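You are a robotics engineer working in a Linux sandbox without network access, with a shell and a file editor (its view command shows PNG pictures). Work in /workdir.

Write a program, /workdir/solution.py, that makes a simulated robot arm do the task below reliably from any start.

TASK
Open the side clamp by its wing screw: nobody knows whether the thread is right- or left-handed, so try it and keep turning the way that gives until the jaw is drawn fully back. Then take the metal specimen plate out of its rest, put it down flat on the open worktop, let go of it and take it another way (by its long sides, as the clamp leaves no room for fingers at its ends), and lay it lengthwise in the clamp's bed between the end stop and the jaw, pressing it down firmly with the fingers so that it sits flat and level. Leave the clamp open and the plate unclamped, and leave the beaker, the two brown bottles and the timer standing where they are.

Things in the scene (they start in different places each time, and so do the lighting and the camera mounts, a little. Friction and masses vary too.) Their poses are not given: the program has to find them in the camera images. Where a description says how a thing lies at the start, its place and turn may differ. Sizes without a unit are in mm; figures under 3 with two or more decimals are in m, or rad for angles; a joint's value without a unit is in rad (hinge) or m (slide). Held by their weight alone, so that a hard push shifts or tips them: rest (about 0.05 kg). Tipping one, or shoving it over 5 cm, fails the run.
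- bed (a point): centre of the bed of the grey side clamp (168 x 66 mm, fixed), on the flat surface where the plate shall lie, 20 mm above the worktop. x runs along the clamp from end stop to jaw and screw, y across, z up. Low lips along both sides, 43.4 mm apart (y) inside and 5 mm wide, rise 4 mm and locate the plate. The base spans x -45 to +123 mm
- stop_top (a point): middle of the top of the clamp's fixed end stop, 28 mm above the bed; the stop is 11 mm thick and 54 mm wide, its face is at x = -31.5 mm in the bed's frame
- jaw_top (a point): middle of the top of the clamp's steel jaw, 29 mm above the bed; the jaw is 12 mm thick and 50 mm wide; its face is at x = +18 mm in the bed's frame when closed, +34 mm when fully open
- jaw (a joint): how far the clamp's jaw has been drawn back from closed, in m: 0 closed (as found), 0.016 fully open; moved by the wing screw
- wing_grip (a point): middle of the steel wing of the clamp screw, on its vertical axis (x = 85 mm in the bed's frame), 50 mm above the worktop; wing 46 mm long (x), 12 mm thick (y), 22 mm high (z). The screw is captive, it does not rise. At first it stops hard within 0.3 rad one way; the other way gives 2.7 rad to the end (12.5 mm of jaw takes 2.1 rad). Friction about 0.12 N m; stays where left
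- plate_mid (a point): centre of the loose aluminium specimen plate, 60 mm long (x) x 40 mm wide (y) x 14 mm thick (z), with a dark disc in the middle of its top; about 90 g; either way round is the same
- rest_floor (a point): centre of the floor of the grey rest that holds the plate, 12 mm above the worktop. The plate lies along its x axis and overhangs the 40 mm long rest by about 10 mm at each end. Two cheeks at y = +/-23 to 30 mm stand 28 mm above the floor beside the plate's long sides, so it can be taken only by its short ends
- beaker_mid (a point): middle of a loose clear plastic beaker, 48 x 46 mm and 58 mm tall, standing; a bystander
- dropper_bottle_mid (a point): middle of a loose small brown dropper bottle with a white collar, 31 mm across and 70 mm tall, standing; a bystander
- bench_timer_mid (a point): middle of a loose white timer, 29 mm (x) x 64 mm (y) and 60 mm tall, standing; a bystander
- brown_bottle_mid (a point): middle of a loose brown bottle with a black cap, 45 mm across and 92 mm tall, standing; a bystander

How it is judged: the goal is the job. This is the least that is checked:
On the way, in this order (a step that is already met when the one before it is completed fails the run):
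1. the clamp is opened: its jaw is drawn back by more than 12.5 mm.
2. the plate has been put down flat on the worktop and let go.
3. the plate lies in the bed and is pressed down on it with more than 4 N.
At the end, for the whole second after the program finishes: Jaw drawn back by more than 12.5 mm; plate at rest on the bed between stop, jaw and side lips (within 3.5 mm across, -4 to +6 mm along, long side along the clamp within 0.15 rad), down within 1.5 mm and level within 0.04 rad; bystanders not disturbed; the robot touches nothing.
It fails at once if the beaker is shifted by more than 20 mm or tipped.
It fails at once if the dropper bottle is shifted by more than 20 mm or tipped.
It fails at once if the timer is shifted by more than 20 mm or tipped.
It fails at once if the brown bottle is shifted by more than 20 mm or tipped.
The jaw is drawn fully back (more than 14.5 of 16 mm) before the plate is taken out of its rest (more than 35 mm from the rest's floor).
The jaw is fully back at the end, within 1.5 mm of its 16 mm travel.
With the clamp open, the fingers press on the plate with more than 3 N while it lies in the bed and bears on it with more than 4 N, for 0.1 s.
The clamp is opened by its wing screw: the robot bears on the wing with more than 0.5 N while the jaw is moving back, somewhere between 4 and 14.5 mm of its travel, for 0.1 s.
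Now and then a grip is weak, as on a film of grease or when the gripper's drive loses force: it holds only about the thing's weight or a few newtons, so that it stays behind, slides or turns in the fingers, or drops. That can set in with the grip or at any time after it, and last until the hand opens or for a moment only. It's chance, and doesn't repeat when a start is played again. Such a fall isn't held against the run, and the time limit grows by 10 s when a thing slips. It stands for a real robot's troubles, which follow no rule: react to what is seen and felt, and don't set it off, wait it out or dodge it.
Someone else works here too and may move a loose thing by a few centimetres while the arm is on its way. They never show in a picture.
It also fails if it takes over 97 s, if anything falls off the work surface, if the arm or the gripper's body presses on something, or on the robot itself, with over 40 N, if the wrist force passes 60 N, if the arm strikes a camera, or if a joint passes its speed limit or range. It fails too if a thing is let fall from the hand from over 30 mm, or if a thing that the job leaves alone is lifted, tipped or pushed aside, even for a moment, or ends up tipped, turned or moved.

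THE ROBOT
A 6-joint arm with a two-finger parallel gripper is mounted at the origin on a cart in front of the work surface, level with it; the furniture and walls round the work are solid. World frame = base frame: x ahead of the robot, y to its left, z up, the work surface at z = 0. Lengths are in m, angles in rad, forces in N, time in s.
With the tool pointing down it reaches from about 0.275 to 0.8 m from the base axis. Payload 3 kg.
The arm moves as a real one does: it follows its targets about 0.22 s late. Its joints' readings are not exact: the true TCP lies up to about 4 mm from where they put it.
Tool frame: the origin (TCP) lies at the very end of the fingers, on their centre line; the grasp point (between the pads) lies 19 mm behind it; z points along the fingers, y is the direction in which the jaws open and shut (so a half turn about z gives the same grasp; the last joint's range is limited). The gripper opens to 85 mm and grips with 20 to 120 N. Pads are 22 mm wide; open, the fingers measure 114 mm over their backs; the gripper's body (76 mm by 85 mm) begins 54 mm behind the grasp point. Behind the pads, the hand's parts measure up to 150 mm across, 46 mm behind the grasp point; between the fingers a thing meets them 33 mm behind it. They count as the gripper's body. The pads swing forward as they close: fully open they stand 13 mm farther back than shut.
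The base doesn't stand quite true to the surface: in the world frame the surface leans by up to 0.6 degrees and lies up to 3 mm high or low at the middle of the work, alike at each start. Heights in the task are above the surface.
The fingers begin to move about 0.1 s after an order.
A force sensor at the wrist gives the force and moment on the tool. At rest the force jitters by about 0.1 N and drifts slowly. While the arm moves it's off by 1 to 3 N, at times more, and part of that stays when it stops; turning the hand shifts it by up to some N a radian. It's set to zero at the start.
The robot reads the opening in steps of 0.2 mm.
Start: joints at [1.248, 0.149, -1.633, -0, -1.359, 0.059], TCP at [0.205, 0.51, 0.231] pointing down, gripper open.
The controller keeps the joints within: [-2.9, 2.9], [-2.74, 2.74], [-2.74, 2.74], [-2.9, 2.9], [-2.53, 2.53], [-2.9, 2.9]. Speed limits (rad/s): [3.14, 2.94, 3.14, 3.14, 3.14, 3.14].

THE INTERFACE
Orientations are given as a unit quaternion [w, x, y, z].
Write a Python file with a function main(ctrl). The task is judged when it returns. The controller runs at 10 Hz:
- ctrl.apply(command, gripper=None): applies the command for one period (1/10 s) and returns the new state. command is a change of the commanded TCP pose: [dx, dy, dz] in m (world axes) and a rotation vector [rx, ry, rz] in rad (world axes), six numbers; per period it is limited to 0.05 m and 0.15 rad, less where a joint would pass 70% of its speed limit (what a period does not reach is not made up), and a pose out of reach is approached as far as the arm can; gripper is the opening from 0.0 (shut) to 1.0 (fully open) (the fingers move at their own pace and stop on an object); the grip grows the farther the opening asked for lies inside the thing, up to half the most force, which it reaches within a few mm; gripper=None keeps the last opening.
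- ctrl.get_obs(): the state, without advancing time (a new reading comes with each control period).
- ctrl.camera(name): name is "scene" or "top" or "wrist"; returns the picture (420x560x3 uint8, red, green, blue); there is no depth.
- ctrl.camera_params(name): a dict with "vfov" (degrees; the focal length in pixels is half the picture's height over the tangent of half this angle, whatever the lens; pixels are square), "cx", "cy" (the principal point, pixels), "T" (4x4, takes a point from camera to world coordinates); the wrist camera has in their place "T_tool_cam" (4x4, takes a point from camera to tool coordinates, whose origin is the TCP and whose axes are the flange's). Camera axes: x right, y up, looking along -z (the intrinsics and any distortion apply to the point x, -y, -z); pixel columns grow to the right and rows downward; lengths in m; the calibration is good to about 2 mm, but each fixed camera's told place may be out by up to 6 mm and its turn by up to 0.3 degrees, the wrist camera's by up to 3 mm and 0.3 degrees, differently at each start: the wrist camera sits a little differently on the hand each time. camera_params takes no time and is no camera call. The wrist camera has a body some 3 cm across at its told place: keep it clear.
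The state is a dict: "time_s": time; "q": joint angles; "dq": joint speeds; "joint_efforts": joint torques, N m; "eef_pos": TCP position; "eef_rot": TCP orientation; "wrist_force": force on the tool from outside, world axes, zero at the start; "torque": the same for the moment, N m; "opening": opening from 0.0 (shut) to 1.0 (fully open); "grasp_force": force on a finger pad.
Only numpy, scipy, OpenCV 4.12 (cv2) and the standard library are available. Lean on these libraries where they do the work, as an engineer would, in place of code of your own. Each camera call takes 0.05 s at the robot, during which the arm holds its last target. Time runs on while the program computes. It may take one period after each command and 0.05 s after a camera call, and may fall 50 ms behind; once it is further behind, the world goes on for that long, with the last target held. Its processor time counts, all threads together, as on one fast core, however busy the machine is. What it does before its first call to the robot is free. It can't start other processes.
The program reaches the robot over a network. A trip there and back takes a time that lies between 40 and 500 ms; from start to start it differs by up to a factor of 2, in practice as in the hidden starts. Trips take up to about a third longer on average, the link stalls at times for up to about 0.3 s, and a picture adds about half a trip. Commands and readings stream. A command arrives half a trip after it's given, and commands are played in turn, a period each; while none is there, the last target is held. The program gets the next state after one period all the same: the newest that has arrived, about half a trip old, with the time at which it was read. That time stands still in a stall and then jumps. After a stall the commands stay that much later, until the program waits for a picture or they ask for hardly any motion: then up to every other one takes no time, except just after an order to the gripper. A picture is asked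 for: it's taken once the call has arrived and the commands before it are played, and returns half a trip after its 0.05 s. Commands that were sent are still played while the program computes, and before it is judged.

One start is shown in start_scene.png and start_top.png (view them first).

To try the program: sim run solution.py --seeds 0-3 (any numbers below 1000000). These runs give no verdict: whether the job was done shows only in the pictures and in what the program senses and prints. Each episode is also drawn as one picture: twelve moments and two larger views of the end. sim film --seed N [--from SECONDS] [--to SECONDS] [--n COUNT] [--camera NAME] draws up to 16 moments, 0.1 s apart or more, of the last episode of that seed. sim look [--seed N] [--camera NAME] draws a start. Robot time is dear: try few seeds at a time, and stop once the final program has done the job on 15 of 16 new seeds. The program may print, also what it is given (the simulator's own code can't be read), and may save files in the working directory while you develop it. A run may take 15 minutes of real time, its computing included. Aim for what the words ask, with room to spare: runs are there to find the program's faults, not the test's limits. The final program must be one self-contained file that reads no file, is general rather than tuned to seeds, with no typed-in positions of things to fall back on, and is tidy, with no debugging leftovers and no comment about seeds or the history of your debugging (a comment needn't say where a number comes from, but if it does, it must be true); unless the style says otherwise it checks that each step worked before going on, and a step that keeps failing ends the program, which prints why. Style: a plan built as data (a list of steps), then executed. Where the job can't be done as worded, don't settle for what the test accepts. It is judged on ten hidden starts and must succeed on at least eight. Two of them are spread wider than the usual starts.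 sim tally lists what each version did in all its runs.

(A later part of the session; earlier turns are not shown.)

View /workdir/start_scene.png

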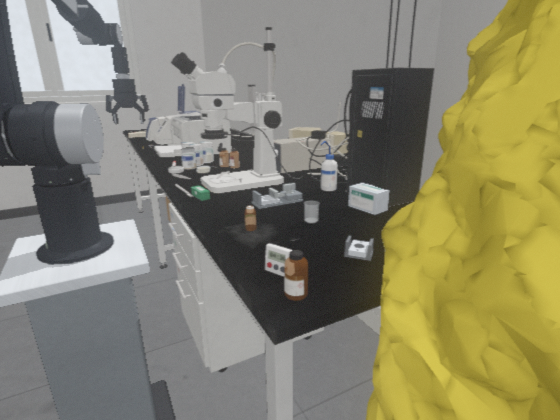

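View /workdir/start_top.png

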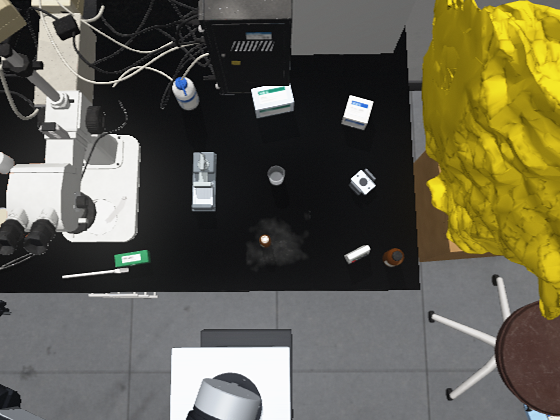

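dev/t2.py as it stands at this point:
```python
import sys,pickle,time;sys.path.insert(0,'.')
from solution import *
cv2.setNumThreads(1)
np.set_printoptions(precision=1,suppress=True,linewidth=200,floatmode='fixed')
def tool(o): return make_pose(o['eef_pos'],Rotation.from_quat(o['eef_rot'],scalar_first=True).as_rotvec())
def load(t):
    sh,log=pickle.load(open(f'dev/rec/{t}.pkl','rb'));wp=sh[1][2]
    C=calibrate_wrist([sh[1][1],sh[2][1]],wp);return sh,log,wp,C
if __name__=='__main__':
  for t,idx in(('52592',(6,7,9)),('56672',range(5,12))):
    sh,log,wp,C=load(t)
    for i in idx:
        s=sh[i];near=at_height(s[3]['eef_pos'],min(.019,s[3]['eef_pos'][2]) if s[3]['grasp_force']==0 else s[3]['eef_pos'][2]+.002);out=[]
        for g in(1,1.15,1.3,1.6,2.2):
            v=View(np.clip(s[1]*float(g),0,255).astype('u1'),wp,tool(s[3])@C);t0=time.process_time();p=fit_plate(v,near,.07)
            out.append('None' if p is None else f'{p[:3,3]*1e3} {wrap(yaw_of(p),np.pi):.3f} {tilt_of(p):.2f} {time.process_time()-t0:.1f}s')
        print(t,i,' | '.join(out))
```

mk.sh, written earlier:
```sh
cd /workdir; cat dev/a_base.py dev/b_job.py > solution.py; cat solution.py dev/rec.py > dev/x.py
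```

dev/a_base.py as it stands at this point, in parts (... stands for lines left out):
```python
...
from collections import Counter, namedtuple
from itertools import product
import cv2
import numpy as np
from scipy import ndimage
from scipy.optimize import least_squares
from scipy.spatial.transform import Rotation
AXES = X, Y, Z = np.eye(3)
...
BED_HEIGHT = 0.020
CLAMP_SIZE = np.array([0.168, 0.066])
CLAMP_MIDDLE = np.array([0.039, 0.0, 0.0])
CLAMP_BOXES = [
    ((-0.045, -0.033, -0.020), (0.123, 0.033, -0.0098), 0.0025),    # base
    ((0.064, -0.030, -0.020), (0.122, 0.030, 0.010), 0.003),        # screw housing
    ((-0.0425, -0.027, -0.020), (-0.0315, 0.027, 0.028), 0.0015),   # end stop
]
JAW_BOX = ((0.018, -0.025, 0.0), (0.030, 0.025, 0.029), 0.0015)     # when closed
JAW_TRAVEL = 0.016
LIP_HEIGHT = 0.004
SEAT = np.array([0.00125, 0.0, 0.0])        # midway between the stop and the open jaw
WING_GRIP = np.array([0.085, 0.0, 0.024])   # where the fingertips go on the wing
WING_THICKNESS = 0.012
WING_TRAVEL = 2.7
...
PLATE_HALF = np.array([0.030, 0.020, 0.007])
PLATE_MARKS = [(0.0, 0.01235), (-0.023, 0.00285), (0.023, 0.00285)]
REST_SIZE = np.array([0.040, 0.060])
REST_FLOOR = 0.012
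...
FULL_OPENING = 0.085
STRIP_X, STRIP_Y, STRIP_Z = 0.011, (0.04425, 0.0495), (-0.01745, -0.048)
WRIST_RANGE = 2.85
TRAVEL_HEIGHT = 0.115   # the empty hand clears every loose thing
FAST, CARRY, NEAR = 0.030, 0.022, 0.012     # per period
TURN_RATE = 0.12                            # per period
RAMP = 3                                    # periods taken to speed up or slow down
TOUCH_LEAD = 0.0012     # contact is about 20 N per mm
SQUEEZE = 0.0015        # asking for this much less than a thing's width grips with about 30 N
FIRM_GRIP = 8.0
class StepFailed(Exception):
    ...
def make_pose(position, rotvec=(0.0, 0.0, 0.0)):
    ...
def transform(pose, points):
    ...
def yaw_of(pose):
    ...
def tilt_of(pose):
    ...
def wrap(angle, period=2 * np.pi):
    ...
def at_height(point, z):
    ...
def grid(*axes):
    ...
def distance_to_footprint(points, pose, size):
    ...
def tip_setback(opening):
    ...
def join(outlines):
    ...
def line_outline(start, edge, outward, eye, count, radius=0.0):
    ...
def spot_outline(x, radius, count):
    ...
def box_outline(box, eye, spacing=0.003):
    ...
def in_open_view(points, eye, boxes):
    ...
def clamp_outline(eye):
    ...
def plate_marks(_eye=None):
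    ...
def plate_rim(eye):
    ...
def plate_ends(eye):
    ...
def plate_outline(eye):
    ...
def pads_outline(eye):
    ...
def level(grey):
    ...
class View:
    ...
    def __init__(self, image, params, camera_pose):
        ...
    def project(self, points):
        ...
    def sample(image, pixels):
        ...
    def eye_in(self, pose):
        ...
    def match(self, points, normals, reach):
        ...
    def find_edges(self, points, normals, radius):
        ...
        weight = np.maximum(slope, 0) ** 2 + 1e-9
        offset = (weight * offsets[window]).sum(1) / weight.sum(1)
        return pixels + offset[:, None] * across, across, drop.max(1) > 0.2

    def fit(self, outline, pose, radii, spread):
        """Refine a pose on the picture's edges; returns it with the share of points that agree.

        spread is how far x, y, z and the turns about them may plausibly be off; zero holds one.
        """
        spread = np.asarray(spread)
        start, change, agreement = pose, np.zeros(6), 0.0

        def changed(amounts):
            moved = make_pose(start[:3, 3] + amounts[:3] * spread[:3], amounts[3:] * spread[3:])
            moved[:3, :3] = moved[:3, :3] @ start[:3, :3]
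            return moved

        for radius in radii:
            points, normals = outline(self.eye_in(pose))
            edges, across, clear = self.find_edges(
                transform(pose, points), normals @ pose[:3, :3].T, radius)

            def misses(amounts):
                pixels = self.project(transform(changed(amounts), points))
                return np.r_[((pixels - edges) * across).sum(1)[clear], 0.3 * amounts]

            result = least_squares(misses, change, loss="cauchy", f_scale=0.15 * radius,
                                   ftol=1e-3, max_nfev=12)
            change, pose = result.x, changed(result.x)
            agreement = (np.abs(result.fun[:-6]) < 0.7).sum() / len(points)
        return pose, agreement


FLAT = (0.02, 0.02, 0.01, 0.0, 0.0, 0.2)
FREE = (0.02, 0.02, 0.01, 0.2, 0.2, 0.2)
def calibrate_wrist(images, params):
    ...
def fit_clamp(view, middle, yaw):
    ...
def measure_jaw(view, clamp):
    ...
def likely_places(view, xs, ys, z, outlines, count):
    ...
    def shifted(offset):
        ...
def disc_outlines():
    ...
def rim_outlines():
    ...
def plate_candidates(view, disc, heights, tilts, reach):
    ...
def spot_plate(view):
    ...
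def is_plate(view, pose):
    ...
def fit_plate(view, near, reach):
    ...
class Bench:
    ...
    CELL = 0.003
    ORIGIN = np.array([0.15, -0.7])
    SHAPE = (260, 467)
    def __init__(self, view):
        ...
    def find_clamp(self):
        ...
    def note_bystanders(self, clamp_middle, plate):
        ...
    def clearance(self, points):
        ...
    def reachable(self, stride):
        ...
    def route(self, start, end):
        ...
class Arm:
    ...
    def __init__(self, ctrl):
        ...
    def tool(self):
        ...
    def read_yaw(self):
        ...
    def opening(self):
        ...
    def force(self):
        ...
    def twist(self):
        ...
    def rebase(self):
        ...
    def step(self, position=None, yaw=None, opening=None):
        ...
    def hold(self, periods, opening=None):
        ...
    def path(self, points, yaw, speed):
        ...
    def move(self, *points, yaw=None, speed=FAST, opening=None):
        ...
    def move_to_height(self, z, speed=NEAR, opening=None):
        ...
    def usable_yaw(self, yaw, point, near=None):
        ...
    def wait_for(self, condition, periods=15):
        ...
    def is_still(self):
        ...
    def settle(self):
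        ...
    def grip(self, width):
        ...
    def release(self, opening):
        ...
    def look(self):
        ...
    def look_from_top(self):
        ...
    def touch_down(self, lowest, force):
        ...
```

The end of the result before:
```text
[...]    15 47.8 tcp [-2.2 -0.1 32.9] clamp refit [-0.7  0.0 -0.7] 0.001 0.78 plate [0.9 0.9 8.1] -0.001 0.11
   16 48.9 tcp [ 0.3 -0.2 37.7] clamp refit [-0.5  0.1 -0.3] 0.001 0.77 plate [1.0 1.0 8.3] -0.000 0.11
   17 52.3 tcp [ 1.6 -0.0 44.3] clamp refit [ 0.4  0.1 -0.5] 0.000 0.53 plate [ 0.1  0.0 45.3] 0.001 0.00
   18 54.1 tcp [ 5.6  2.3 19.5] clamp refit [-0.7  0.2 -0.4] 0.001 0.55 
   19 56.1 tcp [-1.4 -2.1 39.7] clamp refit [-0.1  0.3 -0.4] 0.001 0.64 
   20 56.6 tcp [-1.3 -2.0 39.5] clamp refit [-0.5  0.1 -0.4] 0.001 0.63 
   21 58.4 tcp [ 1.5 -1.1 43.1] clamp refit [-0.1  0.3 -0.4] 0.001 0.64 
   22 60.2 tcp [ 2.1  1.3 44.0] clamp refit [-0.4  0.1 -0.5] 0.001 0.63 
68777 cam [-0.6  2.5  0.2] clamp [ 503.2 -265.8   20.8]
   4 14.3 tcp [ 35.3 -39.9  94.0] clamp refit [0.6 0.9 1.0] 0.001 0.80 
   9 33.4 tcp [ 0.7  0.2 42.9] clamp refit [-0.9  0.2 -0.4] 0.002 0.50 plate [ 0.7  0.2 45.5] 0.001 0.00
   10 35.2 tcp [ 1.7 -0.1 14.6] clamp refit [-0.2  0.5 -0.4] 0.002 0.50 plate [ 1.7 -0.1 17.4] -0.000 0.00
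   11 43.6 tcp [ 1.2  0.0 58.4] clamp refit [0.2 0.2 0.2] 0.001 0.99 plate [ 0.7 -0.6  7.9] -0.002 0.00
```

```bash
cd /workdir; cat > dev/lq.py <<'E'
import pickle,numpy as np,sys
np.set_printoptions(precision=1,suppress=True,linewidth=220,floatmode='fixed')
sh,log=pickle.load(open(f'dev/rec/{sys.argv[1]}.pkl','rb'))
from scipy.spatial.transform import Rotation as R
a=list(map(float,sys.argv[2:]));q0=None;cum=np.zeros(3)
for c,g,o in log:
    if a[0]<=o['time_s']<=a[1]:
        if q0 is None:q0=o['q'];p0=o['eef_pos'];u=p0*[1,1,0];u/=np.linalg.norm(u);print(np.round(q0,3)*1000)
        cum+=c[:3];m=R.from_quat(o['eef_rot'],scalar_first=True).as_matrix()
        print('%.2f'%o['time_s'],'cmd r,z',np.array([cum@u,cum[2]])*1e3,'read',np.array([(o['eef_pos']-p0)@u,(o['eef_pos']-p0)[2]])*1e3,'tilt %.1f'%(m[:,2]@u*1e3),'dq',(o['q']-q0)[[0,1,2,3,4]]*1e3,'eff',o['joint_efforts'][[1,2,4]])
E
python3 dev/lq.py 66792 31 38; echo; python3 dev/lq.py 66792 49.5 52
```

```text
[ -122.0   330.0 -1758.0    -1.0 -1048.0   249.0]
31.02 cmd r,z [3.5 0.0] read [0.0 0.0] tilt 5.3 dq [0.0 0.0 0.0 0.0 0.0] eff [-1.5 31.5 -2.4]
31.11 cmd r,z [5.3 0.0] read [4.8 0.0] tilt 5.2 dq [32.1 12.0 15.4  0.0 -3.6] eff [-2.7 31.2 -2.3]
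31.20 cmd r,z [ 5.3 -1.4] read [9.3 0.1] tilt 5.3 dq [61.6 24.4 31.6  0.0 -7.2] eff [-3.3 30.4 -2.3]
31.32 cmd r,z [ 5.3 -2.8] read [14.0 -0.7] tilt 4.4 dq [ 90.3  40.3  50.6   0.0 -11.3] eff [-7.7 27.8 -2.3]
31.41 cmd r,z [ 5.3 -4.2] read [16.2 -2.2] tilt 2.7 dq [103.5  50.5  60.5   0.0 -12.7] eff [-11.5  27.1  -2.2]
31.51 cmd r,z [ 5.3 -4.2] read [16.9 -4.2] tilt 0.4 dq [109.8  57.3  65.0   0.0 -12.7] eff [-10.6  28.7  -1.7]
31.62 cmd r,z [ 5.3 -4.2] read [16.7 -6.0] tilt -2.2 dq [112.0  61.5  66.5   0.0 -12.7] eff [-9.6 29.5 -0.2]
31.70 cmd r,z [ 5.3 -4.2] read [16.5 -6.9] tilt -3.8 dq [112.5  63.5  67.0   0.0 -12.7] eff [-9.8 29.8  1.0]
31.81 cmd r,z [ 5.3 -4.2] read [16.4 -7.5] tilt -4.7 dq [112.9  64.8  67.4  -0.0 -12.7] eff [-9.4 29.8  2.5]
31.92 cmd r,z [ 5.3 -4.2] read [17.0 -7.7] tilt -3.0 dq [113.1  65.3  67.7   0.0 -10.8] eff [-8.9 29.7  2.1]
32.01 cmd r,z [ 5.3 -4.2] read [17.5 -7.7] tilt -1.6 dq [113.3  65.5  67.9   0.0  -9.3] eff [-8.7 29.6  2.1]
32.32 cmd r,z [ 5.4 -4.6] read [17.9 -7.8] tilt -0.3 dq [113.6  65.8  68.0   0.0  -8.0] eff [-8.7 29.7  2.2]
32.42 cmd r,z [ 5.5 -4.9] read [18.0 -7.8] tilt -0.2 dq [113.6  65.8  68.0   0.0  -7.8] eff [-8.2 29.7  2.2]
32.52 cmd r,z [ 5.6 -5.2] read [18.1 -8.0] tilt -0.0 dq [113.8  66.2  68.2  -0.0  -7.4] eff [-8.2 29.7  2.3]
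32.62 cmd r,z [ 5.6 -7.1] read [18.2 -8.3] tilt -0.1 dq [114.1  66.8  68.3   0.7  -6.9] eff [-8.4 29.7  2.2]
32.72 cmd r,z [  5.6 -10.8] read [18.2 -8.8] tilt -0.2 dq [114.3  67.7  68.4   1.5  -6.1] eff [-7.4 29.2  2.3]
32.81 cmd r,z [  5.6 -16.4] read [18.6 -9.7] tilt 0.5 dq [114.4  69.2  68.5   1.4  -4.0] eff [-5.9 27.1  2.5]
32.92 cmd r,z [  5.6 -21.9] read [ 19.5 -12.1] tilt 2.2 dq [114.5  73.3  68.4   1.4   1.9] eff [-4.6 21.0  2.5]
33.02 cmd r,z [  5.6 -27.5] read [ 20.5 -15.2] tilt 4.0 dq [114.5  78.6  68.5   1.5   9.0] eff [-5.4 13.6  2.5]
33.12 cmd r,z [  5.6 -31.2] read [ 21.6 -19.7] tilt 5.4 dq [114.5  86.2  68.2   1.5  18.3] eff [-6.6  4.8  2.9]
33.22 cmd r,z [  5.6 -33.0] read [ 21.2 -24.9] tilt 4.7 dq [114.5  92.8  65.2   1.5  27.2] eff [-8.9  6.4  2.2]
33.33 cmd r,z [  5.6 -33.0] read [ 19.7 -30.5] tilt 2.0 dq [114.5  99.2  60.9   1.4  35.2] eff [-10.4   7.6   2.3]
33.42 cmd r,z [  5.6 -33.0] read [ 19.0 -33.9] tilt 0.7 dq [114.5 103.3  58.5   1.5  40.3] eff [-11.6   7.4   2.1]
33.52 cmd r,z [  5.6 -33.0] read [ 18.7 -35.4] tilt 0.3 dq [114.5 105.1  57.5   1.5  42.7] eff [-10.9   7.1   2.2]
33.62 cmd r,z [  5.6 -33.0] read [ 18.6 -36.0] tilt 0.3 dq [114.5 105.8  57.0   1.4  43.9] eff [-9.8  6.8  2.2]
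33.72 cmd r,z [  5.6 -33.0] read [ 18.6 -36.2] tilt 0.4 dq [114.5 106.0  56.7   1.5  44.4] eff [-9.4  6.7  2.2]
33.82 cmd r,z [  5.6 -33.0] read [ 18.5 -36.4] tilt 0.3 dq [114.5 106.1  56.5   1.5  44.7] eff [-9.3  6.7  2.3]
34.30 cmd r,z [  5.5 -33.4] read [ 18.3 -36.7] tilt -0.1 dq [114.5 106.3  56.2   1.4  44.8] eff [-9.3  6.7  2.3]
34.40 cmd r,z [  5.5 -33.7] read [ 18.3 -36.7] tilt -0.0 dq [114.5 106.4  56.2   1.4  44.9] eff [-9.1  6.6  2.3]
34.50 cmd r,z [  5.4 -34.0] read [ 18.3 -36.9] tilt -0.1 dq [114.5 106.5  56.0   1.5  45.3] eff [-9.2  6.6  2.3]
34.60 cmd r,z [  5.4 -35.1] read [ 18.2 -37.2] tilt -0.1 dq [114.5 106.8  55.7   1.5  45.8] eff [-9.2  6.6  2.2]
34.68 cmd r,z [  5.4 -36.1] read [ 18.1 -37.5] tilt -0.2 dq [114.5 107.2  55.4   1.5  46.4] eff [-8.6  6.6  2.3]
34.79 cmd r,z [  5.4 -37.1] read [ 18.1 -38.2] tilt -0.0 dq [114.5 108.0  55.0   1.5  47.8] eff [-8.5  6.5  2.3]
34.90 cmd r,z [  5.4 -37.1] read [ 18.1 -39.2] tilt -0.1 dq [114.5 109.5  54.6   1.5  49.6] eff [-8.9  6.6  2.3]
34.99 cmd r,z [  5.4 -37.1] read [ 18.0 -40.0] tilt -0.2 dq [114.5 110.7  54.3   1.5  51.0] eff [-10.0   6.7   2.2]
35.10 cmd r,z [  5.4 -37.6] read [ 18.0 -40.6] tilt -0.3 dq [114.5 111.5  54.1   1.5  51.9] eff [-10.0   6.7   2.2]
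35.19 cmd r,z [  5.4 -38.2] read [ 18.0 -40.8] tilt -0.2 dq [114.5 111.7  54.0   1.4  52.3] eff [-9.2  6.5  2.2]
35.29 cmd r,z [  5.4 -38.3] read [ 18.1 -41.0] tilt 0.0 dq [114.5 112.1  54.0   1.5  52.9] eff [-8.9  6.5  2.3]
35.38 cmd r,z [  5.4 -38.6] read [ 18.1 -41.4] tilt 0.0 dq [114.5 112.6  53.8   1.4  53.6] eff [-9.4  6.5  2.3]
35.49 cmd r,z [  5.4 -39.0] read [ 18.1 -41.8] tilt -0.1 dq [114.5 113.2  53.7   1.5  54.2] eff [-9.5  6.6  2.3]
35.60 cmd r,z [  5.4 -39.4] read [ 18.1 -42.1] tilt -0.1 dq [114.5 113.6  53.6   1.5  54.8] eff [-9.2  6.5  2.3]
35.68 cmd r,z [  5.4 -39.6] read [ 18.1 -42.3] tilt -0.1 dq [114.5 114.0  53.5   1.4  55.3] eff [-9.2  6.5  2.2]
35.80 cmd r,z [  5.4 -39.9] read [ 18.1 -42.8] tilt -0.2 dq [114.5 114.6  53.3   1.5  56.0] eff [-9.4  6.6  2.3]
35.89 cmd r,z [  5.4 -40.3] read [ 18.1 -43.0] tilt -0.1 dq [114.5 115.1  53.2   0.9  56.5] eff [-9.4  6.6  2.3]
35.98 cmd r,z [  5.4 -40.6] read [ 18.2 -43.2] tilt 0.1 dq [114.5 115.4  53.2  -0.0  57.0] eff [-9.3  6.5  2.2]
36.09 cmd r,z [  5.4 -40.8] read [ 18.2 -43.6] tilt 0.1 dq [114.5 116.0  53.0  -0.0  57.7] eff [-9.4  6.5  2.2]
36.20 cmd r,z [  5.4 -41.2] read [ 18.2 -44.0] tilt 0.1 dq [114.5 116.5  52.9  -0.0  58.3] eff [-9.5  6.5  2.2]
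36.29 cmd r,z [  5.4 -41.6] read [ 18.2 -44.2] tilt 0.1 dq [114.5 116.9  52.8  -0.0  58.8] eff [-9.3  6.5  2.2]
36.40 cmd r,z [  5.4 -41.8] read [ 18.2 -44.6] tilt 0.1 dq [114.5 117.4  52.7  -0.0  59.4] eff [-9.3  6.5  2.2]
36.49 cmd r,z [  5.4 -42.2] read [ 18.2 -44.8] tilt 0.1 dq [114.5 117.8  52.6  -0.0  59.9] eff [-9.4  6.5  2.2]
36.59 cmd r,z [  5.4 -42.4] read [ 18.2 -45.2] tilt 0.1 dq [114.5 118.3  52.5  -0.0  60.5] eff [-9.4  6.5  2.3]
36.69 cmd r,z [  5.4 -42.8] read [ 18.2 -45.3] tilt 0.1 dq [114.5 118.6  52.5  -0.0  60.8] eff [-7.6  6.1  2.4]
36.80 cmd r,z [  5.4 -42.9] read [ 18.3 -45.5] tilt 0.4 dq [114.5 118.9  52.5  -0.0  61.4] eff [-7.3  5.7  2.4]
36.89 cmd r,z [  5.4 -43.1] read [ 18.4 -45.8] tilt 0.6 dq [114.5 119.4  52.5  -0.1  62.1] eff [-7.6  5.3  2.4]
36.98 cmd r,z [  5.4 -43.4] read [ 18.4 -46.1] tilt 0.6 dq [114.5 119.8  52.5  -0.0  62.5] eff [-7.7  4.8  2.3]
37.09 cmd r,z [  5.4 -43.6] read [ 18.5 -46.3] tilt 0.7 dq [114.5 120.2  52.5  -0.0  63.0] eff [-7.5  4.2  2.4]
37.19 cmd r,z [  5.4 -43.9] read [ 18.5 -46.5] tilt 0.7 dq [114.5 120.6  52.5  -0.1  63.4] eff [-7.5  3.5  2.4]
37.27 cmd r,z [  5.4 -44.1] read [ 18.5 -46.7] tilt 0.7 dq [114.5 120.9  52.5  -0.0  63.7] eff [-7.5  2.9  2.4]
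37.27 cmd r,z [  5.4 -44.3] read [ 18.5 -46.7] tilt 0.7 dq [114.5 120.9  52.5  -0.0  63.7] eff [-7.5  2.9  2.4]
37.49 cmd r,z [  5.4 -44.3] read [ 18.4 -47.2] tilt 0.8 dq [114.5 121.3  51.8  -0.1  64.9] eff [-5.3  3.8  2.3]
37.60 cmd r,z [  5.4 -43.6] read [ 18.4 -47.2] tilt 0.7 dq [114.5 121.3  51.8  -0.0  64.9] eff [-4.4  3.8  2.4]
37.70 cmd r,z [  5.4 -43.6] read [ 18.4 -47.2] tilt 0.8 dq [114.5 121.3  51.8  -0.1  64.9] eff [-4.4  3.7  2.5]
37.78 cmd r,z [  5.4 -43.6] read [ 18.4 -47.2] tilt 0.8 dq [114.5 121.3  51.8  -0.0  64.8] eff [-6.2  3.9  2.3]
37.89 cmd r,z [  5.4 -43.6] read [ 18.0 -47.6] tilt 0.0 dq [114.5 121.4  51.1  -0.0  64.9] eff [-7.1  6.8  2.0]
37.99 cmd r,z [  5.4 -41.2] read [ 17.8 -47.7] tilt -0.2 dq [114.5 121.4  50.9  -0.0  64.9] eff [-7.4  7.0  1.8]

[   -8.0   447.0 -1702.0     1.0  -994.0   363.0]
49.53 cmd r,z [ 0.0 10.4] read [0.0 0.0] tilt -1.3 dq [0.0 0.0 0.0 0.0 0.0] eff [-67.8  14.8  -3.6]
49.63 cmd r,z [ 0.0 17.3] read [-2.4  5.1] tilt -7.1 dq [ -0.1  -8.5   0.2  -0.2 -14.6] eff [-69.6  26.1  -5.0]
49.73 cmd r,z [ 0.0 20.8] read [-2.3 14.6] tilt -5.2 dq [ -0.0 -23.4   2.2  -0.0 -29.5] eff [-54.1  26.8  -4.7]
49.83 cmd r,z [-0.2 19.3] read [-2.3 23.4] tilt -5.2 dq [ -0.0 -35.6   6.0  -0.0 -45.6] eff [-52.5  26.8  -3.8]
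49.93 cmd r,z [-0.3 17.9] read [-2.7 30.2] tilt -6.9 dq [  0.0 -44.5   9.6   0.0 -59.7] eff [-52.1  28.8  -2.1]
50.03 cmd r,z [-0.5 16.5] read [-2.2 34.5] tilt -5.9 dq [  0.0 -49.8  12.4   0.0 -66.7] eff [-50.9  28.8  -2.0]
50.13 cmd r,z [-0.5 16.5] read [-1.1 36.1] tilt -2.8 dq [  0.0 -51.6  13.8   0.0 -66.9] eff [-52.5  28.8  -2.2]
50.24 cmd r,z [-0.5 16.5] read [-1.0 36.2] tilt -2.6 dq [  0.0 -51.6  13.9  -0.0 -66.8] eff [-53.0  29.4  -1.5]
50.33 cmd r,z [-0.5 16.5] read [-1.0 36.2] tilt -2.6 dq [  0.0 -51.6  13.9  -0.0 -66.8] eff [-53.0  29.7  -1.0]
50.44 cmd r,z [-0.5 16.5] read [-1.0 36.2] tilt -2.6 dq [  0.0 -51.6  13.9   0.0 -66.8] eff [-53.3  30.1  -0.5]
50.52 cmd r,z [-0.5 16.5] read [-1.0 36.2] tilt -2.6 dq [ -0.0 -51.6  13.9   0.0 -66.8] eff [-53.5  30.5  -0.0]
50.63 cmd r,z [-0.5 16.5] read [-1.0 36.2] tilt -2.6 dq [ -0.2 -51.7  13.9  -0.0 -66.9] eff [-53.9  31.1   0.5]
50.89 cmd r,z [-0.0 16.2] read [-1.1 36.2] tilt -2.7 dq [ -1.4 -51.6  13.9  -0.0 -66.9] eff [-54.6  31.9   1.6]
50.99 cmd r,z [ 0.4 15.9] read [-0.4 36.7] tilt -1.5 dq [ -1.4 -51.6  15.0   0.0 -66.9] eff [-52.6  29.4   2.1]
51.09 cmd r,z [ 0.9 15.5] read [-0.0 37.0] tilt -0.8 dq [ -1.4 -51.6  15.7  -0.0 -66.9] eff [-46.9  29.8   2.6]
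51.20 cmd r,z [ 0.9 13.7] read [ 0.9 37.3] tilt 1.3 dq [ -1.4 -51.6  16.4   0.0 -65.5] eff [-37.6  30.0   2.1]
51.29 cmd r,z [ 0.9 10.1] read [ 1.6 37.7] tilt 3.1 dq [ -1.4 -51.6  17.2  -0.0 -64.5] eff [-25.8  29.4   2.3]
51.39 cmd r,z [0.9 4.7] read [ 2.3 37.7] tilt 5.3 dq [ -1.4 -51.6  17.3  -0.0 -62.4] eff [-4.7 28.2  2.4]
51.50 cmd r,z [ 0.9 -0.7] read [ 3.3 35.9] tilt 7.4 dq [ -1.4 -48.5  17.4  -0.0 -57.2] eff [-0.9 23.4  2.5]
51.59 cmd r,z [ 0.9 -6.1] read [ 4.0 31.9] tilt 7.2 dq [ -1.4 -41.6  17.4   0.0 -50.4] eff [-5.2 16.6  2.5]
51.68 cmd r,z [ 0.9 -9.7] read [ 4.8 27.3] tilt 7.4 dq [ -1.4 -33.8  17.5  -0.0 -42.6] eff [-5.7  7.9  2.6]
51.79 cmd r,z [  0.9 -11.5] read [ 5.6 22.7] tilt 7.8 dq [ -1.4 -25.9  17.5   0.0 -34.3] eff [-3.1  1.6  3.4]
51.89 cmd r,z [  0.9 -11.5] read [ 5.4 18.4] tilt 7.1 dq [ -1.3 -19.9  15.8   0.1 -27.2] eff [-4.4  4.7  3.6]
51.99 cmd r,z [  0.9 -11.5] read [ 5.3 15.2] tilt 6.9 dq [ -1.3 -15.6  14.2   0.0 -21.5] eff [-5.9  4.9  3.3]
```

```bash
cd /workdir; python3 - <<'E'
s=open('dev/a_base.py').read()
def rep(a,b):
    global s
    assert s.count(a)==1,(s.count(a),a); s=s.replace(a,b)
rep('''        spread is how far x, y, z and the turns about them may plausibly be off; zero holds one.
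        """
        spread = np.asarray(spread)
        start, change, agreement = pose, np.zeros(6), 0.0

        def changed(amounts):
            moved = make_pose(start[:3, 3] + amounts[:3] * spread[:3], amounts[3:] * spread[3:])
''','''        spread is how far x, y, z and the turns about them may plausibly be off; zero holds one.
        A seventh unknown takes up the fraction of a pixel by which bright parts bloom.
        """
        start, change, agreement = pose, np.zeros(7), 0.0

        def changed(amounts):
            shift, turn = (amounts[:6] * spread).reshape(2, 3)
            moved = make_pose(start[:3, 3] + shift, turn)
''')
rep('''                return np.r_[((pixels - edges) * across).sum(1)[clear], 0.3 * amounts]
''','''                distance = ((pixels - edges) * across).sum(1) + 0.2 * amounts[6]
                return np.r_[distance[clear], 0.15 * amounts]
''')
rep("result.fun[:-6]","result.fun[:-7]")
open('dev/a_base.py','w').write(s)
E
sh dev/mk.sh; cat > dev/t4.py <<'E'
import sys;sys.path.insert(0,'dev')
from t2 import *
for t in sys.argv[1:]:
    sh,log,wp,C=load(t);top=View(sh[0][1],sh[0][2],sh[0][2]['T']);m,y=Bench(top).find_clamp()
    V=lambda i:View(sh[i][1],wp,tool(sh[i][3])@C)
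    i0=max(i for i,s in enumerate(sh) if s[3]['time_s']<5.5)
    c=fit_clamp(V(i0),m,y);print(t,'cam',(C[:3,3]-wp['T_tool_cam'][:3,3])*1e3,'clamp',c[:3,3]*1e3);ci=np.linalg.inv(c)
    for i in range(i0+2,min(len(sh),17)):
        s=sh[i];v=V(i);near=s[3]['eef_pos']+.003*Z if s[3]['grasp_force']>0 else at_height(s[3]['eef_pos'],.02)
        span=np.arange(-.05,.05,.002);tp=near[2]+.007
        pl=likely_places(v,near[0]+span,near[1]+span,tp,disc_outlines(),1)[0]
        sc,p=plate_candidates(v,pl,tp+np.arange(-.01,.011,.005),[(0,0)],.002)
        f,a=v.fit(plate_marks,p,(5,3,2),FLAT);g,b=v.fit(plate_marks,f,(3,2),FREE);h,e=v.fit(plate_outline,g,(1.5,1.5),FREE);k,_=v.fit(plate_outline,f,(1.5,1.5),FLAT)
        S=lambda q:f'{transform(ci,q[:3,3])*1e3} {wrap(yaw_of(ci@q),np.pi):.3f} t{tilt_of(q):.2f}'
        print('  ',i,'H' if s[3]['grasp_force']>0 else ' ',f'{a:.2f}',S(f),'|',f'{b:.2f}',S(g),'|',S(h),'|',S(k))
E
OMP_NUM_THREADS=1 python3 dev/t4.py 52592 56672 66792 52881 94870 68777
```

```text
52592 cam [ 1.6  1.2 -1.0] clamp [532.5  45.4  21.6]
   5   1.00 [ 160.0 -329.9   -0.6] -0.270 t0.00 | 1.00 [ 160.1 -330.0   -0.8] -0.264 t0.02 | [ 160.0 -330.1   -1.7] -0.272 t0.02 | [ 159.9 -330.2   -1.9] -0.272 t0.00
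   6   1.00 [ 159.5 -328.6   -0.1] -0.265 t0.00 | 1.00 [ 159.3 -329.0   -0.3] -0.268 t0.05 | [ 159.5 -329.0   -1.6] -0.263 t0.02 | [ 159.4 -329.1   -1.8] -0.265 t0.00
   7   1.00 [ 159.3 -328.4   -0.7] -0.265 t0.00 | 1.00 [ 159.3 -328.4   -0.9] -0.261 t0.01 | [ 159.3 -328.6   -1.5] -0.263 t0.02 | [ 159.3 -328.7   -1.5] -0.265 t0.00
   8   1.00 [ 159.3 -328.5    0.4] -0.265 t0.00 | 1.00 [ 159.3 -328.6    0.2] -0.265 t0.02 | [ 159.3 -328.8   -1.0] -0.268 t0.01 | [ 159.3 -328.9   -1.2] -0.266 t0.00
   9   1.00 [ 159.6 -329.0    0.8] -0.267 t0.00 | 1.00 [ 159.5 -328.9    1.1] -0.271 t0.02 | [ 159.5 -329.1   -0.0] -0.270 t0.01 | [ 159.6 -329.1   -0.3] -0.267 t0.00
   10   1.00 [ 159.3 -328.4   -1.1] -0.267 t0.00 | 1.00 [ 159.4 -328.6   -1.3] -0.259 t0.02 | [ 159.3 -328.7   -1.8] -0.261 t0.02 | [ 159.3 -328.7   -1.8] -0.265 t0.00
   11   1.00 [ 159.3 -328.5    0.1] -0.266 t0.00 | 1.00 [ 159.2 -328.5    0.3] -0.271 t0.02 | [ 159.3 -328.9   -1.3] -0.263 t0.01 | [ 159.3 -328.9   -1.3] -0.265 t0.00
   12   1.00 [ 159.4 -328.6   -0.4] -0.264 t0.00 | 1.00 [ 159.5 -328.7   -0.5] -0.258 t0.02 | [ 159.4 -328.8   -1.4] -0.265 t0.02 | [ 159.4 -328.9   -1.6] -0.267 t0.00
   13   1.00 [ 159.4 -327.4   -0.9] -0.267 t0.00 | 1.00 [ 159.5 -327.5   -1.0] -0.262 t0.01 | [ 159.4 -327.7   -1.6] -0.262 t0.02 | [ 159.4 -327.7   -1.7] -0.265 t0.00
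   14   1.00 [ 159.4 -328.5    0.1] -0.266 t0.00 | 1.00 [ 159.4 -328.5    0.1] -0.265 t0.01 | [ 159.4 -328.9   -1.2] -0.261 t0.02 | [ 159.4 -328.9   -1.3] -0.265 t0.00
   15   1.00 [ 159.6 -329.0    0.3] -0.268 t0.00 | 1.00 [ 159.6 -329.4    0.0] -0.267 t0.06 | [ 159.6 -329.2   -0.8] -0.266 t0.01 | [ 159.6 -329.2   -0.8] -0.267 t0.00
   16   1.00 [ 159.1 -329.2   -1.1] -0.268 t0.00 | 1.00 [ 159.2 -329.2   -1.2] -0.265 t0.01 | [ 159.2 -329.4   -1.7] -0.263 t0.02 | [ 159.1 -329.5   -1.9] -0.265 t0.00
56672 cam [-0.9  1.4  0.6] clamp [ 452.0 -307.7   20.6]
   5   1.00 [127.2 333.6   0.5] -0.417 t0.00 | 1.00 [127.2 333.7   0.5] -0.417 t0.02 | [127.1 333.3   0.9] -0.417 t0.01 | [127.1 333.4   0.8] -0.416 t0.00
   6   1.00 [126.6 332.8   0.5] -0.418 t0.00 | 1.00 [126.6 332.9   0.5] -0.418 t0.01 | [126.6 332.8   0.6] -0.418 t0.01 | [126.6 332.8   0.6] -0.419 t0.00
   7 H 1.00 [ 83.6 204.4  11.7] -0.001 t0.00 | 1.00 [ 83.6 204.5  11.7] -0.003 t0.01 | [ 83.6 204.4  11.7] -0.002 t0.00 | [ 83.6 204.4  11.7] -0.001 t0.00
   8   1.00 [ 83.8 204.3 -11.5] 0.003 t0.00 | 1.00 [ 83.8 204.3 -11.5] 0.003 t0.00 | [ 84.0 204.4 -10.9] 0.002 t0.00 | [ 84.0 204.4 -11.0] 0.002 t0.00
   9   1.00 [ 83.7 204.3 -11.5] -0.000 t0.00 | 1.00 [ 83.6 204.3 -11.7] -0.001 t0.00 | [ 83.8 204.4 -11.2] -0.000 t0.00 | [ 83.8 204.4 -11.1] -0.000 t0.00
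   10 H 1.00 [ 1.1  0.0 45.9] -0.000 t0.00 | 1.00 [ 0.9  0.0 45.6] -0.001 t0.00 | [ 0.8 -0.0 45.4] -0.001 t0.01 | [ 1.0  0.0 45.8] -0.000 t0.00
   11   0.96 [ 1.0 -0.8  8.4] 0.002 t0.00 | 0.95 [ 0.7 -0.8  7.8] 0.001 t0.01 | [ 1.0 -0.8  8.2] 0.001 t0.01 | [ 0.8 -0.8  7.9] 0.001 t0.00
66792 cam [-1.4  1.7 -3.0] clamp [583.1 -36.5  21.4]
   4   1.00 [  38.4 -362.3   -0.5] -0.428 t0.00 | 1.00 [  38.3 -362.5   -0.7] -0.429 t0.03 | [  38.4 -362.4   -1.4] -0.429 t0.01 | [  38.3 -362.5   -1.4] -0.430 t0.00
   5   1.00 [  38.4 -361.6   -0.9] -0.425 t0.00 | 1.00 [  38.4 -361.6   -0.9] -0.425 t0.01 | [  38.4 -361.6   -1.1] -0.426 t0.00 | [  38.4 -361.7   -1.1] -0.426 t0.00
   6 H 1.00 [   0.9 -228.7   10.5] 0.001 t0.00 | 1.00 [   0.9 -228.8   10.4] 0.002 t0.01 | [   0.9 -228.8   10.3] 0.001 t0.00 | [   0.9 -228.8   10.2] 0.002 t0.00
   7   1.00 [   0.8 -228.4  -12.2] 0.001 t0.00 | 1.00 [   0.6 -228.5  -12.6] 0.000 t0.01 | [   0.6 -228.5  -13.0] 0.001 t0.00 | [   0.6 -228.5  -13.0] 0.000 t0.00
   8 H 1.00 [ 1.0 -0.7 45.6] 0.001 t0.00 | 1.00 [ 0.9 -0.7 45.4] 0.000 t0.00 | [ 0.7 -0.7 44.9] -0.000 t0.00 | [ 0.8 -0.7 45.1] 0.000 t0.00
   9 H 1.00 [ 1.2  0.4 16.9] -0.001 t0.00 | 1.00 [ 1.0  0.4 16.4] -0.002 t0.01 | [ 0.7  0.4 15.9] -0.001 t0.01 | [ 1.0  0.4 16.4] -0.001 t0.00
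   10   1.00 [ 1.0 -0.1  7.8] 0.000 t0.00 | 1.00 [ 0.8 -0.0  7.4] 0.000 t0.01 | [-0.7 -0.2  3.8] -0.008 t0.04 | [ 0.6 -0.1  6.7] 0.000 t0.00
   11   1.00 [ 1.1 -0.2  8.1] 0.001 t0.00 | 1.00 [ 0.6 -0.3  6.9] -0.000 t0.02 | [-1.7 -0.7  0.9] -0.009 t0.11 | [ 0.3 -0.2  5.8] 0.006 t0.00
   12   1.00 [ 1.0 -0.1  7.8] 0.001 t0.00 | 1.00 [ 0.9 -0.1  7.7] 0.001 t0.00 | [-0.7 -0.3  4.2] -0.005 t0.04 | [ 0.6 -0.1  6.9] -0.002 t0.00
   13   1.00 [ 1.1 -0.0  8.1] 0.002 t0.00 | 1.00 [ 0.9 -0.1  7.6] 0.001 t0.01 | [-0.6 -0.3  4.3] -0.005 t0.04 | [ 0.8 -0.1  7.2] 0.001 t0.00
   14 H 1.00 [-0.1 -0.6 44.7] 0.000 t0.00 | 1.00 [-0.3 -0.6 44.4] -0.000 t0.01 | [-0.6 -0.7 43.8] -0.001 t0.01 | [-0.3 -0.6 44.4] 0.000 t0.00
   15 H 0.23 [ 0.8  0.8 20.0] 1.250 t0.00 | 0.18 [-0.4 -0.5 16.6] 1.305 t0.14 | [-0.3 -0.7 16.5] 1.322 t0.19 | [ 0.3 -0.1 20.9] 1.255 t0.00
   16 H 0.18 [-7.5 -3.2 40.8] 0.014 t0.00 | 0.21 [-0.4 -5.2 54.4] -0.037 t0.31 | [ 1.0 -4.2 56.7] -0.025 t0.28 | [-8.2 -2.6 40.3] 0.012 t0.00
52881 cam [-2.7  0.7 -1.9] clamp [ 476.3 -370.3   20.7]
   4   1.00 [-103.3  529.1    1.1] -0.278 t0.00 | 1.00 [-103.1  529.5    1.1] -0.282 t0.06 | [-103.3  529.4   -0.5] -0.279 t0.03 | [-103.3  529.6   -0.6] -0.279 t0.00
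   5   0.98 [-103.4  529.0    0.4] -0.279 t0.00 | 0.98 [-103.4  529.1    0.3] -0.275 t0.01 | [-103.4  528.9    0.4] -0.278 t0.03 | [-103.4  529.1    0.3] -0.281 t0.00
   6 H 1.00 [-74.8 382.4  11.6] 0.003 t0.00 | 1.00 [-74.9 382.5  11.5] 0.004 t0.01 | [-74.8 382.3  11.6] 0.001 t0.01 | [-74.9 382.4  11.5] 0.002 t0.00
   7   1.00 [-73.6 382.5 -10.4] -0.002 t0.00 | 1.00 [-73.5 382.4 -10.1] -0.002 t0.01 | [-73.9 382.4 -11.2] 0.001 t0.00 | [-73.9 382.4 -11.2] 0.000 t0.00
   8 H 1.00 [ 0.2  0.5 45.3] -0.000 t0.00 | 1.00 [ 0.2  0.5 45.4] -0.000 t0.00 | [ 0.0  0.4 45.1] -0.001 t0.01 | [ 0.2  0.5 45.4] 0.000 t0.00
   9 H 1.00 [ 1.1 -0.2 16.6] -0.001 t0.00 | 1.00 [ 1.1 -0.2 16.6] -0.000 t0.00 | [ 0.8 -0.2 16.1] -0.001 t0.01 | [ 1.0 -0.2 16.4] -0.000 t0.00
   10   1.00 [ 0.5 -1.3  8.0] 0.001 t0.00 | 1.00 [ 0.4 -1.3  7.9] 0.001 t0.00 | [-1.8 -1.4  2.8] -0.010 t0.08 | [ 0.4 -1.3  7.8] 0.001 t0.00
   11   1.00 [ 0.6 -1.1  8.4] -0.002 t0.00 | 1.00 [ 0.7 -1.2  8.8] -0.002 t0.01 | [-2.1 -1.6  1.0] 0.001 t0.10 | [ 0.3 -1.2  7.3] 0.001 t0.00
   12   1.00 [ 0.5 -1.1  7.9] -0.000 t0.00 | 1.00 [ 0.5 -1.1  8.0] -0.000 t0.00 | [ 0.3 -1.2  7.5] -0.002 t0.00 | [ 0.4 -1.1  7.7] -0.001 t0.00
   13   0.98 [ 0.8 -0.8  8.3] 0.001 t0.00 | 0.98 [ 0.8 -0.8  8.3] 0.001 t0.01 | [ 0.9 -0.8  8.3] 0.002 t0.01 | [ 0.7 -0.8  7.9] 0.001 t0.00
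   14 H 1.00 [ 0.4  0.0 45.5] 0.003 t0.00 | 1.00 [ 0.4 -0.0 45.4] 0.003 t0.01 | [-0.1 -0.1 44.6] 0.001 t0.01 | [ 0.2  0.0 45.2] 0.003 t0.00
   15 H 0.20 [ 2.0 -2.5 18.0] -1.436 t0.00 | 0.39 [ 7.6 -1.8 23.3] -1.367 t0.29 | [ 7.5 -1.9 23.6] -1.353 t0.33 | [ 2.1 -2.2 19.4] -1.404 t0.00
   16 H 0.25 [ 59.3 135.3  14.9] -1.295 t0.00 | 0.39 [ 61.6 135.6  16.5] -1.266 t0.36 | [ 61.8 135.5  16.8] -1.291 t0.43 | [ 59.2 135.4  15.2] -1.269 t0.00
94870 cam [-0.6  0.7  1.6] clamp [437.7 124.9  21.2]
   5   0.98 [ 221.8 -294.1    0.6] -0.293 t0.00 | 0.98 [ 221.9 -294.0    0.6] -0.287 t0.03 | [ 221.8 -294.3   -0.6] -0.288 t0.02 | [ 221.8 -294.3   -0.7] -0.291 t0.00
   6   1.00 [ 221.2 -293.6    0.2] -0.291 t0.00 | 1.00 [ 221.4 -293.5    0.2] -0.285 t0.02 | [ 221.3 -293.7   -0.5] -0.284 t0.02 | [ 221.2 -293.7   -0.6] -0.288 t0.00
   7   1.00 [ 221.2 -292.9   -0.0] -0.285 t0.00 | 1.00 [ 221.2 -293.0   -0.1] -0.284 t0.01 | [ 221.2 -293.0   -0.2] -0.283 t0.01 | [ 221.2 -293.0   -0.2] -0.285 t0.00
   8 H 1.00 [ 105.9 -139.2   11.1] -0.001 t0.00 | 1.00 [ 105.9 -139.3   11.0] 0.003 t0.01 | [ 105.9 -139.2   11.1] 0.000 t0.00 | [ 105.9 -139.2   11.1] -0.001 t0.00
   9   1.00 [ 105.9 -139.3  -11.8] -0.003 t0.00 | 1.00 [ 106.1 -139.4  -11.5] -0.002 t0.01 | [ 105.9 -139.3  -11.9] -0.001 t0.01 | [ 105.8 -139.4  -12.1] -0.001 t0.00
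   10 H 1.00 [ 1.6 -0.2 46.8] -0.001 t0.00 | 1.00 [ 1.7 -0.2 46.9] -0.001 t0.01 | [ 1.3 -0.3 46.2] -0.003 t0.01 | [ 1.4 -0.3 46.4] -0.002 t0.00
   11 H 1.00 [ 1.3 -0.3 46.0] -0.001 t0.00 | 1.00 [ 1.4 -0.3 46.1] -0.000 t0.00 | [ 1.0 -0.4 45.4] -0.003 t0.01 | [ 1.1 -0.4 45.6] -0.002 t0.00
   12 H 1.00 [ 1.2  0.0 17.1] -0.000 t0.00 | 1.00 [ 1.3 -0.0 17.2] -0.000 t0.00 | [ 0.9 -0.1 16.4] -0.001 t0.00 | [ 0.9 -0.1 16.5] -0.001 t0.00
   13   1.00 [0.8 0.1 7.9] -0.000 t0.00 | 1.00 [ 0.5 -0.0  7.4] -0.001 t0.01 | [-1.5 -0.4  2.7] -0.006 t0.05 | [ 0.1 -0.0  6.2] -0.000 t0.00
   14   1.00 [ 0.7 -0.0  7.7] 0.000 t0.00 | 1.00 [ 0.6 -0.1  7.4] -0.000 t0.01 | [-1.4 -0.4  2.0] -0.008 t0.06 | [-0.8 -0.4  3.1] -0.005 t0.00
   15   1.00 [0.6 0.0 7.5] -0.001 t0.00 | 1.00 [ 0.6 -0.0  7.5] -0.001 t0.01 | [-1.0 -0.2  4.0] -0.007 t0.03 | [ 0.1 -0.0  6.4] -0.001 t0.00
   16   1.00 [0.8 0.1 7.8] -0.002 t0.00 | 1.00 [0.9 0.1 8.0] -0.001 t0.01 | [-1.1 -0.2  3.8] -0.007 t0.04 | [0.3 0.0 6.6] -0.001 t0.00
68777 cam [-0.8  2.7 -0.1] clamp [ 503.5 -265.7   21.0]
   5   1.00 [-66.5 425.4   0.1] 0.445 t0.00 | 1.00 [-66.5 425.4  -0.0] 0.446 t0.01 | [-66.3 425.2   0.5] 0.444 t0.02 | [-66.4 425.3   0.3] 0.444 t0.00
   6   1.00 [-66.3 425.0   0.6] 0.443 t0.00 | 1.00 [-66.4 425.1   0.5] 0.444 t0.01 | [-66.3 425.0   0.5] 0.443 t0.01 | [-66.3 425.0   0.4] 0.443 t0.00
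   7 H 1.00 [-44.5 282.4  11.4] -0.001 t0.00 | 1.00 [-44.6 282.5  11.4] 0.001 t0.01 | [-44.6 282.4  11.3] 0.001 t0.00 | [-44.6 282.4  11.2] 0.000 t0.00
   8   1.00 [-44.4 282.4 -11.4] 0.001 t0.00 | 1.00 [-44.4 282.3 -11.5] 0.001 t0.01 | [-44.3 282.3 -11.3] 0.002 t0.01 | [-44.3 282.4 -11.3] 0.001 t0.00
   9 H 1.00 [ 0.5  0.1 45.7] 0.001 t0.00 | 1.00 [ 0.3  0.0 45.4] -0.000 t0.01 | [ 0.1 -0.1 44.9] -0.001 t0.01 | [ 0.3  0.0 45.3] -0.001 t0.00
   10 H 1.00 [ 1.4 -0.3 17.3] -0.000 t0.00 | 1.00 [ 1.2 -0.3 16.9] -0.001 t0.01 | [ 0.9 -0.4 16.4] -0.001 t0.01 | [ 1.1 -0.3 16.7] -0.000 t0.00
   11   0.98 [ 0.8 -0.7  8.4] -0.001 t0.00 | 0.98 [ 0.4 -0.8  7.6] -0.002 t0.02 | [-1.2 -0.9  3.8] -0.011 t0.05 | [ 0.4 -0.8  7.3] -0.003 t0.00
```

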